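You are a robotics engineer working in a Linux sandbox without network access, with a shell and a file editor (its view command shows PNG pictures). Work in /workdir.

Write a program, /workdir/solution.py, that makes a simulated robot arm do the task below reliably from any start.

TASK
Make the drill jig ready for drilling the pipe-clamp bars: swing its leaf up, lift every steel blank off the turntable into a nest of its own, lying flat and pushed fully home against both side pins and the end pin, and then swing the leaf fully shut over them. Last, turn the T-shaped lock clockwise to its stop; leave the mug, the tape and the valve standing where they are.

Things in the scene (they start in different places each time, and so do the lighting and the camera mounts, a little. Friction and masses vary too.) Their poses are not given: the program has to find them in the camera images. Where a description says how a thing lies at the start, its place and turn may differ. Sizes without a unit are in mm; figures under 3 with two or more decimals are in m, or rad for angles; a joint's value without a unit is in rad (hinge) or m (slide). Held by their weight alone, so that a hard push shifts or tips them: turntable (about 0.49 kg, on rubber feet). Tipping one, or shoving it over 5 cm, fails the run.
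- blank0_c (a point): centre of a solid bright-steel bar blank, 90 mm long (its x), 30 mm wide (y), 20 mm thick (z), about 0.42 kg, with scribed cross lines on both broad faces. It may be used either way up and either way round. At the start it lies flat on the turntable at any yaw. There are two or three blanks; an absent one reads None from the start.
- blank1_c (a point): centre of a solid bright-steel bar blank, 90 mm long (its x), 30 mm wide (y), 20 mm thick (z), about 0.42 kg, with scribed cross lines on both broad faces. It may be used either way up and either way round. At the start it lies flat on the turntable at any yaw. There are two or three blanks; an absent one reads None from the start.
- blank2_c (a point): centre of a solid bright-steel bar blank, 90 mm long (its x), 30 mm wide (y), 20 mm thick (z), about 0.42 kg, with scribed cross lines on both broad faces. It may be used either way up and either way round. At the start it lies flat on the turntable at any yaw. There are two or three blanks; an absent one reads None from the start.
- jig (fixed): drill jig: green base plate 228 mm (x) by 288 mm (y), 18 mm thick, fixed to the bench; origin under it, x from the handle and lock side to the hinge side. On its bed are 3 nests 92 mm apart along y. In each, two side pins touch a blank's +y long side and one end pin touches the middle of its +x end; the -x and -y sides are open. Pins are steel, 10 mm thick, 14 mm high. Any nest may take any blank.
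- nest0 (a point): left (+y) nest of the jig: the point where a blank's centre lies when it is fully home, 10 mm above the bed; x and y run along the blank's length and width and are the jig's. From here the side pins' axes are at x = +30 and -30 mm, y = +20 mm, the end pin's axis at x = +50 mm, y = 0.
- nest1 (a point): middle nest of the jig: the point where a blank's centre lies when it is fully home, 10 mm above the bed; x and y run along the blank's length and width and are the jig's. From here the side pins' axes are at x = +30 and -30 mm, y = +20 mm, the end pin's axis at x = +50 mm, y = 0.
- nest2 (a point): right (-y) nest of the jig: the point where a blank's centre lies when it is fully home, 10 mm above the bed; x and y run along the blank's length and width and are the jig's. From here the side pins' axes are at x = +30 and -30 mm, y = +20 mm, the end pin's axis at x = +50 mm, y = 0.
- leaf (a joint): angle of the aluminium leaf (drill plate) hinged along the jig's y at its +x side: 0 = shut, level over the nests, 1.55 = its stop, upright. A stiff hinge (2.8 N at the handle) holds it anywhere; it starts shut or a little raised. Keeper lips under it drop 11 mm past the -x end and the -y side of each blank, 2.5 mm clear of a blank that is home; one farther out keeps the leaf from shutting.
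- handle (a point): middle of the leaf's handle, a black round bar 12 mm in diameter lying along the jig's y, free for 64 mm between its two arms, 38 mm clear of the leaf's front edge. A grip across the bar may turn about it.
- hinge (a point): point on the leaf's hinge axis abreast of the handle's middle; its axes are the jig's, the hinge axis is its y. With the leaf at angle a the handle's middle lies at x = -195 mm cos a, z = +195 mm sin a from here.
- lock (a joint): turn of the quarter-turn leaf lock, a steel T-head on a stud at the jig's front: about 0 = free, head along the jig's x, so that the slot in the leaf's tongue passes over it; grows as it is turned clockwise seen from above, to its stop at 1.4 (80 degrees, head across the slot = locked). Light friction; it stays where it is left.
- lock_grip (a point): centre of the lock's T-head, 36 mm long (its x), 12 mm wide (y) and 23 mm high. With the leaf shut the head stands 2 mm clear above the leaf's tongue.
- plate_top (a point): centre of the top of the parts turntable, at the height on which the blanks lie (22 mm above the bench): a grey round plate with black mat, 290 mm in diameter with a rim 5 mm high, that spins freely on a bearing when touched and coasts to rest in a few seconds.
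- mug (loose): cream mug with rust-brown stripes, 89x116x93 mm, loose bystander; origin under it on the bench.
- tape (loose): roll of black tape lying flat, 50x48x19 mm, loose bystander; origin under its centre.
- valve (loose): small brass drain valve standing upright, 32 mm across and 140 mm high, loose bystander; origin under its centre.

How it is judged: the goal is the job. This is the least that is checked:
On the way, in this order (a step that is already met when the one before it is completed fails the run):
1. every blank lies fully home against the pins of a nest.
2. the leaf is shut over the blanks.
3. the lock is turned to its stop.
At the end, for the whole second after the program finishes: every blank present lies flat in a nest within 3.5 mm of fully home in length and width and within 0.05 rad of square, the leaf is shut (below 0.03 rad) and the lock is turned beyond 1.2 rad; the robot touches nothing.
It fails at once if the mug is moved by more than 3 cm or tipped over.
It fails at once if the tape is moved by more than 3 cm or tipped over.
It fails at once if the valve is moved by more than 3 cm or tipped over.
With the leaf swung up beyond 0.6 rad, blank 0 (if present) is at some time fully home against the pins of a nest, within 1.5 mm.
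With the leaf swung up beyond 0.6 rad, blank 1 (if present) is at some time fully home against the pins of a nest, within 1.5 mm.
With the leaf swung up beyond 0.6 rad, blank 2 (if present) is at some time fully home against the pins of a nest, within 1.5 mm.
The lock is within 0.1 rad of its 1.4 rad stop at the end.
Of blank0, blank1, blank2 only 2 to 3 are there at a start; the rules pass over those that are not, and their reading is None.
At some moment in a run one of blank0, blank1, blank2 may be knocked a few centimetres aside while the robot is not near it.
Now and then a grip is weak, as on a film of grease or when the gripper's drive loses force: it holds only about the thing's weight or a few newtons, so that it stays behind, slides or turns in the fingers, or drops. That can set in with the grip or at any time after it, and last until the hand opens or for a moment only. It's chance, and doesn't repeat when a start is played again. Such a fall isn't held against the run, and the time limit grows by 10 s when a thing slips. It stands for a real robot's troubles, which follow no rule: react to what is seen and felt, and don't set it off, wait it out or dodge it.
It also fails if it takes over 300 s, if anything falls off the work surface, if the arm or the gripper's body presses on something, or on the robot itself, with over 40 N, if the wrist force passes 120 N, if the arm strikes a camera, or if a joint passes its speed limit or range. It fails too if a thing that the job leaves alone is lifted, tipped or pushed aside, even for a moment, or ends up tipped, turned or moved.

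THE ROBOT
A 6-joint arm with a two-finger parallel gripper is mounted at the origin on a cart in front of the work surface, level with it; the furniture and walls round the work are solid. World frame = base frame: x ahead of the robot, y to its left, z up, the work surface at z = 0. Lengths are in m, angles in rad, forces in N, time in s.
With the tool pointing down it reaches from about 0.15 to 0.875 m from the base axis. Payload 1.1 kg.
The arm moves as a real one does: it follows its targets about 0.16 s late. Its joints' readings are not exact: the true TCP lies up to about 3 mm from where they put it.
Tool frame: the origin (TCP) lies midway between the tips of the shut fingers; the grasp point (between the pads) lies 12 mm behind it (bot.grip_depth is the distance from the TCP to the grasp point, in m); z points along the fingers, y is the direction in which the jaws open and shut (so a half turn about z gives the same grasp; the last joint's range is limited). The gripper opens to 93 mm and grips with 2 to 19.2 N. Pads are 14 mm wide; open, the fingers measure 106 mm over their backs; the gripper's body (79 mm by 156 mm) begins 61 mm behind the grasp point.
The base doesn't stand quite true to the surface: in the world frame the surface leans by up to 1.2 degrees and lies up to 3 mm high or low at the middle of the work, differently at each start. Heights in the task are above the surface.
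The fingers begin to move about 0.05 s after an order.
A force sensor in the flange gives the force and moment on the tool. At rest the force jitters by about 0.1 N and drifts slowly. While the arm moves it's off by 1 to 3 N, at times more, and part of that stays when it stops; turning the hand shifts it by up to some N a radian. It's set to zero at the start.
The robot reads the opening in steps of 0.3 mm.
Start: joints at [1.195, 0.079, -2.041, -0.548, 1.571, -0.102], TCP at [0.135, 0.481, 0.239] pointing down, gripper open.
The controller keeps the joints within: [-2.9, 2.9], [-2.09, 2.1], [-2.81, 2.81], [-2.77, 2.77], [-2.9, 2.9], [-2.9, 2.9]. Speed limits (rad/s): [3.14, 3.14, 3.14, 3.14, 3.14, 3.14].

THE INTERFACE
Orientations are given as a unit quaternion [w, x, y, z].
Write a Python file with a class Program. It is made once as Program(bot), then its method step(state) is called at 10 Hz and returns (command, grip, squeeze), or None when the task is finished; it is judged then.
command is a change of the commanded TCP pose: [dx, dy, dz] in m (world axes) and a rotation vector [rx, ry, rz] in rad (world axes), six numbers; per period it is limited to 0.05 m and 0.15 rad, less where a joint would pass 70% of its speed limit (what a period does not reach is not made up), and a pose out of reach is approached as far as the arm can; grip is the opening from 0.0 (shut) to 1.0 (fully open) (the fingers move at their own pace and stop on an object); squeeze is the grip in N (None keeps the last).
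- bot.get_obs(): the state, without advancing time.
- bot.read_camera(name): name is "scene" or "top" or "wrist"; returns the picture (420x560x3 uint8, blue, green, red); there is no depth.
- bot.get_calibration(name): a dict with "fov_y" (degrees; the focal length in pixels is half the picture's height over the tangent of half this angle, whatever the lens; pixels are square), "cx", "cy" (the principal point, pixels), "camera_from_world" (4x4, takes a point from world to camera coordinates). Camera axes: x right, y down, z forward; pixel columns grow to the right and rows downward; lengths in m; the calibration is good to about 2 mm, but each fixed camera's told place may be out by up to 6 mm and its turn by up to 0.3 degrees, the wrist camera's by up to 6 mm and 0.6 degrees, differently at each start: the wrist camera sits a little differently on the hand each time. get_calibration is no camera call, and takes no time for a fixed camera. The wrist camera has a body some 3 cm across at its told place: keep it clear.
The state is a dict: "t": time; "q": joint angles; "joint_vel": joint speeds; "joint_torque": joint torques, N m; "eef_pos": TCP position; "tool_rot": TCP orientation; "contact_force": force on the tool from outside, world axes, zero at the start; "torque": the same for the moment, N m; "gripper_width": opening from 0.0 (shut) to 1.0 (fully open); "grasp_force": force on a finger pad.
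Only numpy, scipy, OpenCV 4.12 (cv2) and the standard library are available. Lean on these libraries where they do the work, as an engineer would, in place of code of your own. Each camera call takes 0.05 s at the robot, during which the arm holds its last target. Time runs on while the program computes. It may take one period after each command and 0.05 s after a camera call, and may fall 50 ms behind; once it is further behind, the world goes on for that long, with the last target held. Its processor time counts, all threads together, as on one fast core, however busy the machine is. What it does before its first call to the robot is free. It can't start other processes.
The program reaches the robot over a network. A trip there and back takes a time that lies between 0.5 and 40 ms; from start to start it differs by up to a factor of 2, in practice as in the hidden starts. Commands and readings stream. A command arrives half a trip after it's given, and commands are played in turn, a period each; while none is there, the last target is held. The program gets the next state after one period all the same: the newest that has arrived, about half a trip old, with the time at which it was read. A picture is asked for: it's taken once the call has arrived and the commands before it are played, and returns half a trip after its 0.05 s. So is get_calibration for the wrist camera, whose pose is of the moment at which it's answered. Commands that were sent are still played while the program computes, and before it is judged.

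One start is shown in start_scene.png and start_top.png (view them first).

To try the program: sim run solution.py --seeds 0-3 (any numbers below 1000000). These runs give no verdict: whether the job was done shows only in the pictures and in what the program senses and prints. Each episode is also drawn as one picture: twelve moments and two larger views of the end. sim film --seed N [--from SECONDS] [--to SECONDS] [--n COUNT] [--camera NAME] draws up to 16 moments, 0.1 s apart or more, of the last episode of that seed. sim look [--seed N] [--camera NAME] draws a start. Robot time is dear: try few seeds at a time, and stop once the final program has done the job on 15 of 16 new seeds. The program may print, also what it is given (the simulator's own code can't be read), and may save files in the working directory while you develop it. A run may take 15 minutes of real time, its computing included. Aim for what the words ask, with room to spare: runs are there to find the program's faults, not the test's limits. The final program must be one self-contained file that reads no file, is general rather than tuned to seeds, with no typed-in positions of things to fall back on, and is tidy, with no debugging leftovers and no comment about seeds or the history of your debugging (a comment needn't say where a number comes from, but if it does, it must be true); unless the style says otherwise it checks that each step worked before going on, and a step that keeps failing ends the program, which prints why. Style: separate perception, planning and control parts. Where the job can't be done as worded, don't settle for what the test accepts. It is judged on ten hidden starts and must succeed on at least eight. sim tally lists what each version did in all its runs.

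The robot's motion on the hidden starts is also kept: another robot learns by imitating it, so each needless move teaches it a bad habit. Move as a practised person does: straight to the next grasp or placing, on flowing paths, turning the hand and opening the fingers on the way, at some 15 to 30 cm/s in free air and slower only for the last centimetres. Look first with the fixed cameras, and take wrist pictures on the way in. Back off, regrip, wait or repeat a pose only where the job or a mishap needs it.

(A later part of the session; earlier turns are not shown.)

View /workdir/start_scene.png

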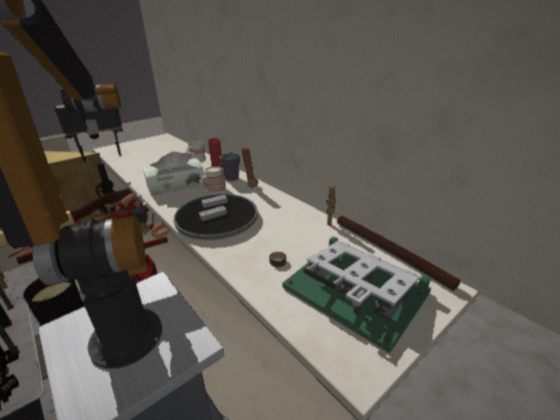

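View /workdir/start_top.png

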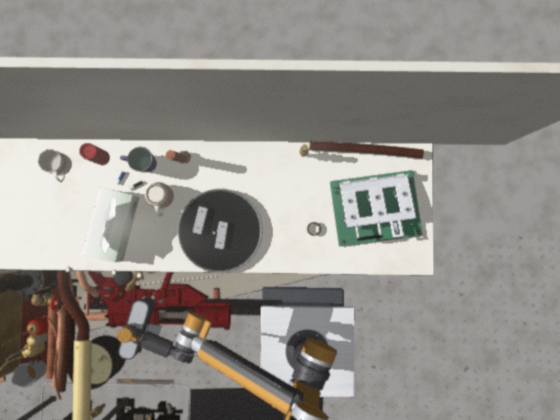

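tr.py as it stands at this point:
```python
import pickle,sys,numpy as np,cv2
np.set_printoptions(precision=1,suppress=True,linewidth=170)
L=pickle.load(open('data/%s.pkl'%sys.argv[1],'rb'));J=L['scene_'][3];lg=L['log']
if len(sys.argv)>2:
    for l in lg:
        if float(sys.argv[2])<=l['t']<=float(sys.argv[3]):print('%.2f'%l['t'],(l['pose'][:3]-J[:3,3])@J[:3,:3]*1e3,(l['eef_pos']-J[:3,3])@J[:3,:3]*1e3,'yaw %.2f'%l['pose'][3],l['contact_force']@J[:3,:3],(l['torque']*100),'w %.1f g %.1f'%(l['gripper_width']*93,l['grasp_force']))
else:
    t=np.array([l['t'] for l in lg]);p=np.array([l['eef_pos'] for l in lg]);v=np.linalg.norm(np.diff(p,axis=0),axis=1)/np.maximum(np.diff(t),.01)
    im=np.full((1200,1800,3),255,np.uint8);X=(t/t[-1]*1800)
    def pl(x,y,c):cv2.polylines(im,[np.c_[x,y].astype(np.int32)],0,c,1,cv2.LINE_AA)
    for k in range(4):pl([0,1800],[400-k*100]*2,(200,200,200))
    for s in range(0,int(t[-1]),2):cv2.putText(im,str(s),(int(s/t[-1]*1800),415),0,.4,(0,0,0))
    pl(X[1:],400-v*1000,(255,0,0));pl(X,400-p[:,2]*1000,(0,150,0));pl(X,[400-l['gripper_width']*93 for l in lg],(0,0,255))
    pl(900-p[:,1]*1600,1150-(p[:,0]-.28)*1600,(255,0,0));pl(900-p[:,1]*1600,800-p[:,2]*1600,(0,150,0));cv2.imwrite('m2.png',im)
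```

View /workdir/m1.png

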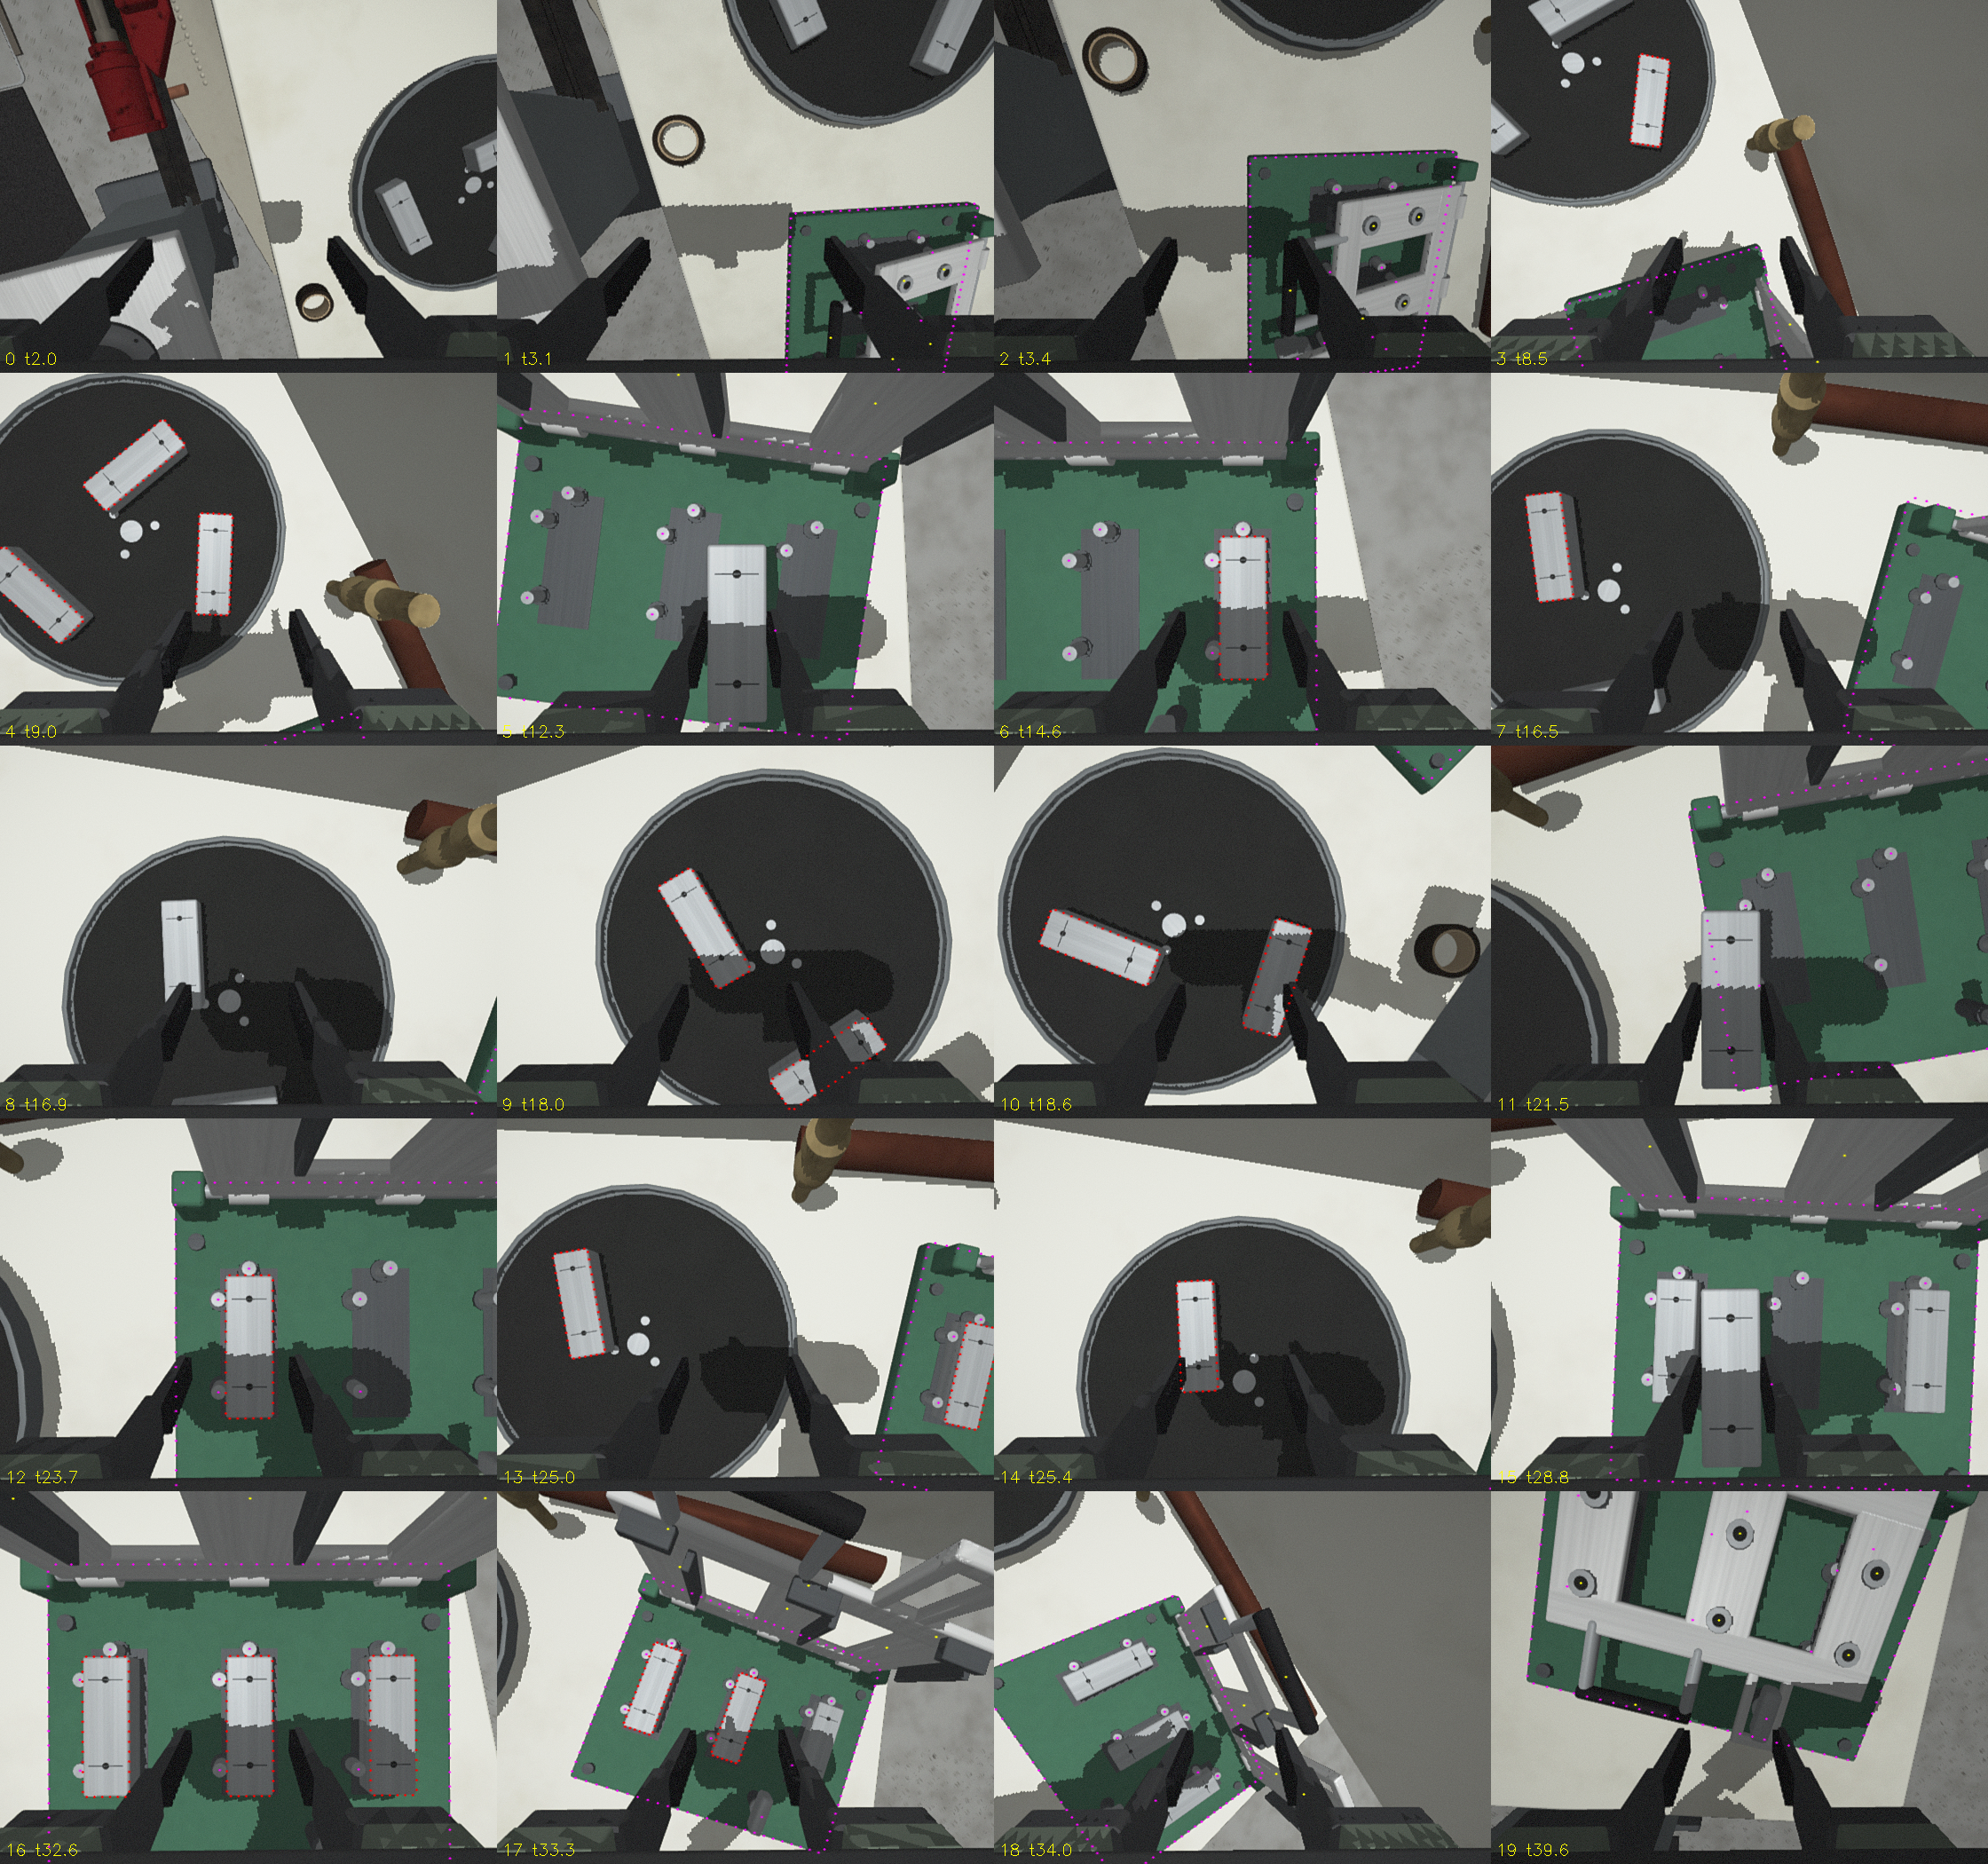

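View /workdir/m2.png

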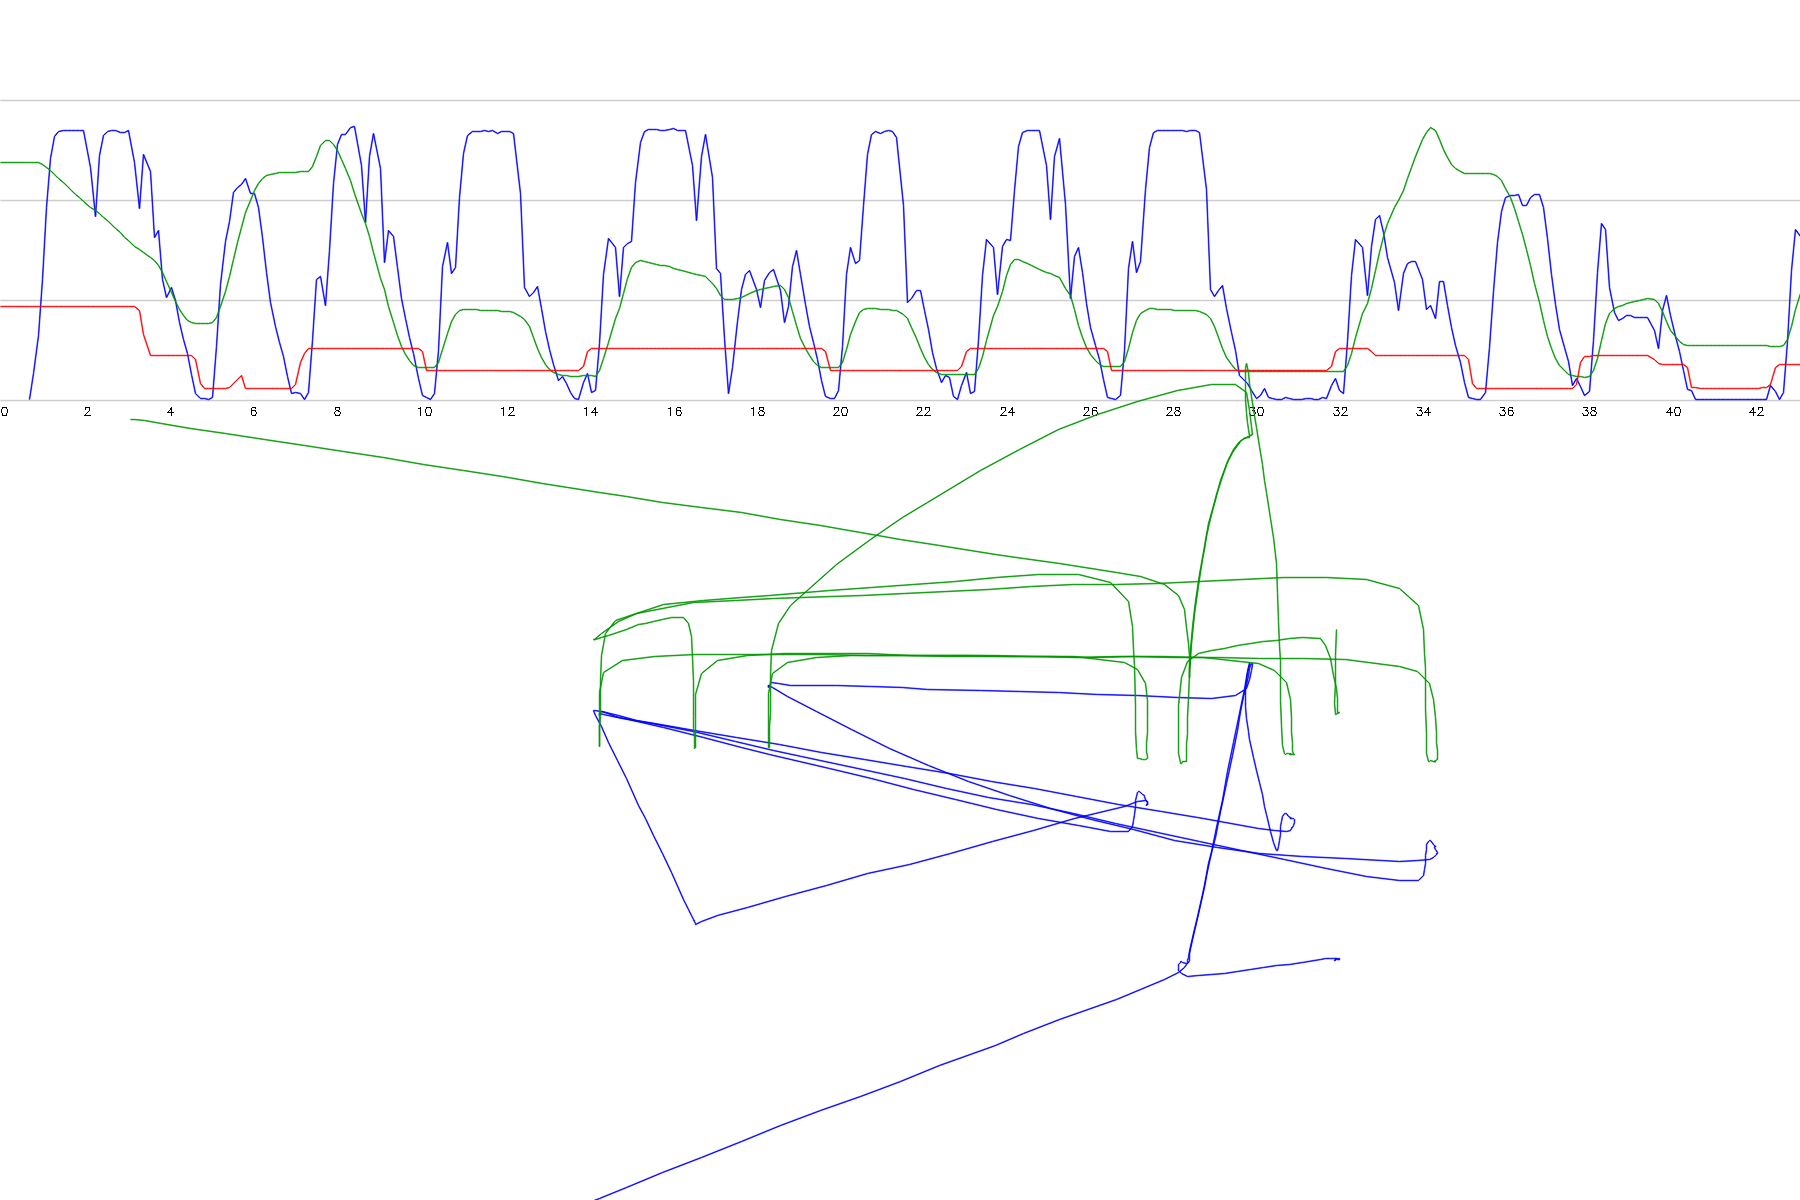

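```bash
cd /workdir; python3 tr.py r3060350 26.2 29.4;  python3 tr.py r3060350 22.2 23.2; python3 tr.py r3060350 4.7 7.2
```

```text
26.21 [-20.  436.   25.3] [-19.8 436.6  38. ] yaw 0.20 [ 9.3 -6.2  2.2] [-25.5 -17.3 -16.1] w 52.0 g 0.0
26.31 [-20.  436.   25.3] [-19.8 436.6  32.5] yaw 0.20 [ 9.6 -5.8  2.5] [-24.7 -17.4 -16.1] w 52.0 g 0.0
26.41 [-20.  436.   25.3] [-19.8 436.6  28.5] yaw 0.20 [ 9.5 -6.   2.9] [-24.6 -16.8 -16.3] w 52.0 g 0.0
26.51 [-20.  436.   25.3] [-19.9 436.6  26.5] yaw 0.20 [ 9.4 -5.7  3.1] [-25.2 -16.9 -15.9] w 52.0 g 0.0
26.61 [-20.  436.   25.3] [-19.8 436.7  26.2] yaw 0.20 [ 9.5 -5.9  3.2] [-25.8 -17.2 -16.1] w 48.7 g 0.0
26.71 [-20.  436.1  28.9] [-19.7 436.6  26.2] yaw 0.20 [ 9.4 -6.2  2.8] [-45.3 -19.5 -20.1] w 29.8 g 19.2
26.81 [-20.  436.3  39.3] [-19.7 436.6  26.2] yaw 0.20 [ 9.2 -6.4  3.3] [-33.3 -12.7 -17.4] w 29.8 g 19.2
26.91 [-19.9 436.7  56.4] [-20.2 436.5  26.3] yaw 0.20 [ 9.5 -5.2 -1.4] [-26.2  -7.1 -15.8] w 29.8 g 19.2
27.01 [-19.9 437.   70.6] [-21.  436.3  31.1] yaw 0.20 [ 9.3 -6.3 -1.8] [-28.9   1.  -16. ] w 29.8 g 19.2
27.11 [-19.6 429.1  79. ] [-20.6 436.8  44.3] yaw 0.19 [10.4 -4.9 -1.9] [-28.   -1.3 -15.9] w 29.8 g 19.2
27.21 [-19.  410.9  83.5] [-19.8 437.4  60.1] yaw 0.17 [ 8.9 -5.9 -0.7] [-26.2  -3.7 -15.6] w 29.8 g 19.2
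27.31 [-18.1 385.6  85.6] [-19.9 435.1  72.7] yaw 0.15 [ 9.8 -4.4 -1.7] [-17.7  -3.6 -14.3] w 29.8 g 19.2
27.41 [-17.2 358.6  86.1] [-19.6 423.4  80.1] yaw 0.12 [ 9.2 -4.7 -0.5] [-15.4  -5.  -13.2] w 29.8 g 19.2
27.51 [-16.3 331.6  86.4] [-19.  402.7  83.6] yaw 0.10 [10.4 -4.2  0.3] [-22.6  -0.8 -14.8] w 29.8 g 19.2
27.61 [-15.4 304.6  86.7] [-18.  377.5  85.3] yaw 0.08 [10.  -5.5 -0.2] [-27.2  -2.6 -16.1] w 29.8 g 19.2
27.71 [-14.6 277.7  87. ] [-17.  350.8  85.9] yaw 0.05 [ 9.2 -6.  -0.4] [-28.5  -3.8 -17. ] w 29.8 g 19.2
27.81 [-13.7 250.7  87.3] [-16.1 323.9  86.3] yaw 0.03 [10.6 -5.7 -0.4] [-28.1  -1.7 -17.3] w 29.8 g 19.2
27.91 [-12.8 223.7  87.6] [-15.2 296.9  86.6] yaw 0.00 [11.7 -7.9 -1.2] [-28.7  -4.  -16.8] w 29.8 g 19.2
28.01 [-11.9 196.7  87.8] [-14.3 270.   86.9] yaw -0.02 [10.6 -6.4 -1.3] [-27.9  -3.8 -17. ] w 29.8 g 19.2
28.11 [-11.  169.7  88.1] [-13.4 243.   87.2] yaw -0.05 [ 9.9 -7.3 -1.3] [-29.3  -2.5 -17.1] w 29.8 g 19.2
28.21 [-10.1 142.7  88.4] [-12.5 216.1  87.5] yaw -0.07 [ 9.  -6.3 -0.7] [-28.4  -2.9 -17.8] w 29.8 g 19.2
28.31 [ -9.2 115.8  88.7] [-11.6 189.1  87.9] yaw -0.10 [ 9.7 -7.6 -1.2] [-29.6  -3.2 -18.7] w 29.8 g 19.2
28.41 [-8.3 88.8 89. ] [-10.5 162.2  88.5] yaw -0.12 [ 9.8 -9.2 -0.3] [-30.3  -4.9 -18.7] w 29.8 g 19.2
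28.51 [-7.4 61.8 89.3] [-10.5 135.4  88.5] yaw -0.15 [ 9.5 -9.6 -1.4] [-29.6  -1.8 -19.6] w 29.8 g 19.2
28.61 [-6.5 35.  88.5] [ -9.6 108.5  89.6] yaw -0.17 [10.9 -8.9 -1.9] [-29.5  -5.4 -18.9] w 29.8 g 19.2
28.71 [-5.8 13.2 85.2] [-8.5 81.6 90.1] yaw -0.19 [10.6 -8.  -0.7] [-29.3  -5.5 -19.5] w 29.8 g 19.2
28.81 [-5.4  0.1 78.2] [-7.6 54.8 90. ] yaw -0.20 [10.6 -9.9 -0.7] [-33.1  -2.4 -20.6] w 29.8 g 19.2
28.98 [-4.7 -1.7 69.1] [-6.7 19.8 87.1] yaw -0.20 [11.5 -9.4 -5.2] [-37.2  24.2 -22.5] w 29.5 g 19.2
29.07 [-2.8 -2.2 56.5] [-6.2  9.5 83.2] yaw -0.20 [ 11.4 -10.   -0.4] [-35.6  -4.5 -22.6] w 29.5 g 19.2
29.18 [-2.  -2.5 46.7] [-5.1  2.2 75.9] yaw -0.20 [ 11.1 -10.6  -0.7] [-36.8  -2.4 -21.7] w 29.5 g 19.2
29.27 [-2.  -2.6 39.2] [-3.9 -0.2 65.3] yaw -0.20 [10.5 -9.8 -0.6] [-33.7  -5.8 -21.2] w 29.5 g 19.2
29.38 [-2.  -2.8 33.6] [-3.  -0.9 53.9] yaw -0.20 [ 10.2 -10.1  -1.1] [-33.3  -4.  -21. ] w 29.5 g 19.2
22.21 [-6.1 89.2 27.4] [-6.7 90.1 42.7] yaw -0.20 [10.8 -9.5 -1.6] [-31.1  -3.  -20.2] w 29.8 g 19.2
22.31 [-6.1 89.1 25.6] [-7.3 90.2 35.6] yaw -0.20 [10.8 -9.3 -1. ] [-31.8  -2.  -20.5] w 29.8 g 19.2
22.41 [-4.4 91.1 25. ] [-6.8 90.  30.9] yaw -0.20 [10.9 -9.5 -1.1] [-31.6  -4.8 -20.8] w 29.8 g 19.2
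22.51 [-2.8 93.1 24.3] [-6.5 89.9 27.7] yaw -0.20 [10.5 -9.3 -0.8] [-31.3  -2.5 -20.6] w 29.8 g 19.2
22.61 [-1.1 95.1 23.6] [-5.5 90.  26.3] yaw -0.20 [  9.8 -10.3  -0.8] [-34.9  -0.2 -22.3] w 29.8 g 19.2
22.71 [-0.8 95.8 23.5] [-3.7 91.7 25.7] yaw -0.20 [10.5 -9.8  0.6] [-33.1   2.2 -22.5] w 29.8 g 19.2
22.81 [-0.6 96.1 23.6] [-1.7 92.5 25.7] yaw -0.20 [  8.5 -14.3   3.4] [-106.2   31.2  -27.2] w 29.8 g 19.2
22.91 [-0.8 96.1 24.3] [-1.4 92.6 25.7] yaw -0.20 [ -0.8 -16.7  12.7] [-117.4  151.7  -27.4] w 29.8 g 19.2
23.01 [-0.8 96.1 24.3] [-1.3 92.6 25.7] yaw -0.20 [ -2.1 -17.5  12.9] [-123.9  174.9  -31.3] w 29.8 g 19.2
23.11 [-0.8 96.1 24.3] [-0.9 94.  25.5] yaw -0.20 [ 8.4 -9.6  2.7] [-35.9  -1.  -23.7] w 33.0 g 0.4
4.71 [-93.4  45.7  77.5] [-93.5  46.2  78.5] yaw 1.37 [-1.1 -0.1  0.2] [ 2.1 10.2  0.1] w 40.6 g 0.0
4.81 [-93.4  45.7  77.5] [-93.3  46.2  78.5] yaw 1.37 [-1.2 -0.2 -0. ] [ 1.2 10.1  0. ] w 16.5 g 0.0
4.91 [-92.4  45.7  81. ] [-93.4  46.2  78.3] yaw 1.37 [-3.7  0.1  1.1] [11.5 53.2  0.7] w 11.6 g 8.0
5.01 [-89.3  45.8  90.9] [-93.4  46.2  78.3] yaw 1.37 [-4.   0.   1.4] [11.1 55.4  1.5] w 11.6 g 8.0
5.11 [-82.9  45.9 107.1] [-93.4  46.3  78.6] yaw 1.37 [ 1.5 -2.8 -6.3] [-46.2 -17.5  -5.2] w 11.6 g 8.0
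5.21 [-73.7  46.  124.9] [-92.   46.3  83.7] yaw 1.37 [ 1.4 -3.2 -7.5] [-45.1   1.2  -4.7] w 11.6 g 8.0
5.31 [-62.8  46.2 141.7] [-88.6  46.5  94.8] yaw 1.37 [-2.9 -2.4 -6.3] [-16.8  74.5  -2.7] w 11.6 g 8.0
5.41 [-50.4  46.3 157.3] [-82.9  46.7 109.5] yaw 1.37 [-12.1  -0.1  -2.3] [ 25.2 190.    1.3] w 11.6 g 8.0
5.51 [-36.8  46.4 171.7] [-75.   46.9 125.5] yaw 1.37 [-18.2  -0.1   3.3] [ 69.8 280.7   3.9] w 12.2 g 8.0
5.61 [-21.8  46.5 184.8] [-63.1  47.2 142.5] yaw 1.37 [-18.2   2.8   5.7] [ 93.4 279.6   7.4] w 16.2 g 8.0
5.71 [ -5.7  46.6 196.3] [-49.4  47.5 158.7] yaw 1.37 [-17.8   2.5   9. ] [115.2 280.3  10.5] w 20.3 g 8.0
5.81 [ 11.2  46.7 206.2] [-34.3  47.8 174.1] yaw 1.37 [-19.3   5.1  12.1] [140.9 287.   14.9] w 24.1 g 8.0
5.91 [ 30.1  46.8 214.6] [-17.9  47.5 189. ] yaw 1.37 [-10.3   0.7   6.8] [ 48.1 151.2   4.2] w 11.9 g 4.1
6.01 [ 47.6  46.8 220.3] [ -0.9  47.8 200.8] yaw 1.37 [-8.7  3.1  4.7] [ 62.2 126.2   9.7] w 11.6 g 8.0
6.11 [ 61.1  46.9 223.5] [ 17.2  48.1 210.9] yaw 1.37 [-7.7  2.9  4.9] [ 64.5 107.7  13.7] w 11.6 g 8.0
6.21 [ 71.3  46.9 225.5] [ 35.   48.3 218.1] yaw 1.36 [-6.5  1.3  2.7] [50.  89.1 13.1] w 11.6 g 8.0
6.31 [ 79.1  46.9 226.6] [ 50.6  48.4 222.6] yaw 1.36 [-6.   1.2  1.7] [48.2 81.3 13.9] w 11.6 g 8.0
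6.41 [ 84.9  46.9 227.2] [ 63.   48.5 225.3] yaw 1.36 [-4.9  1.8  1.2] [44.2 78.  13.9] w 11.6 g 8.0
6.51 [ 89.3  46.9 227.6] [ 72.7  48.5 226.9] yaw 1.36 [-5.7  1.1  0.7] [43.5 76.2 15.4] w 11.6 g 8.0
6.61 [ 92.7  46.9 227.9] [ 80.   48.6 227.9] yaw 1.36 [-4.4  1.8  0.5] [42.6 75.3 15.1] w 11.6 g 8.0
6.71 [ 93.1  46.9 228. ] [ 85.6  48.6 228.5] yaw 1.36 [-3.5  3.   0.9] [53.8 70.7 22.2] w 11.6 g 8.0
6.81 [ 93.1  46.9 228. ] [ 90.   48.6 228.7] yaw 1.36 [-3.9  2.9  0.7] [62.  66.7 30.5] w 11.6 g 8.0
6.91 [ 93.1  46.9 228. ] [ 92.3  48.6 228.7] yaw 1.36 [-4.4  4.5  1.5] [72.  59.8 37.5] w 11.6 g 8.0
7.01 [ 93.1  46.9 228. ] [ 93.   48.6 228.7] yaw 1.36 [-4.2  3.9  1.1] [70.9 65.5 38.3] w 11.6 g 8.0
7.11 [ 93.1  46.9 228. ] [ 93.2  47.9 228.9] yaw 1.36 [-1.4 -0.3 -0.4] [ 1.7 30.3 -2.4] w 15.2 g 0.0
```

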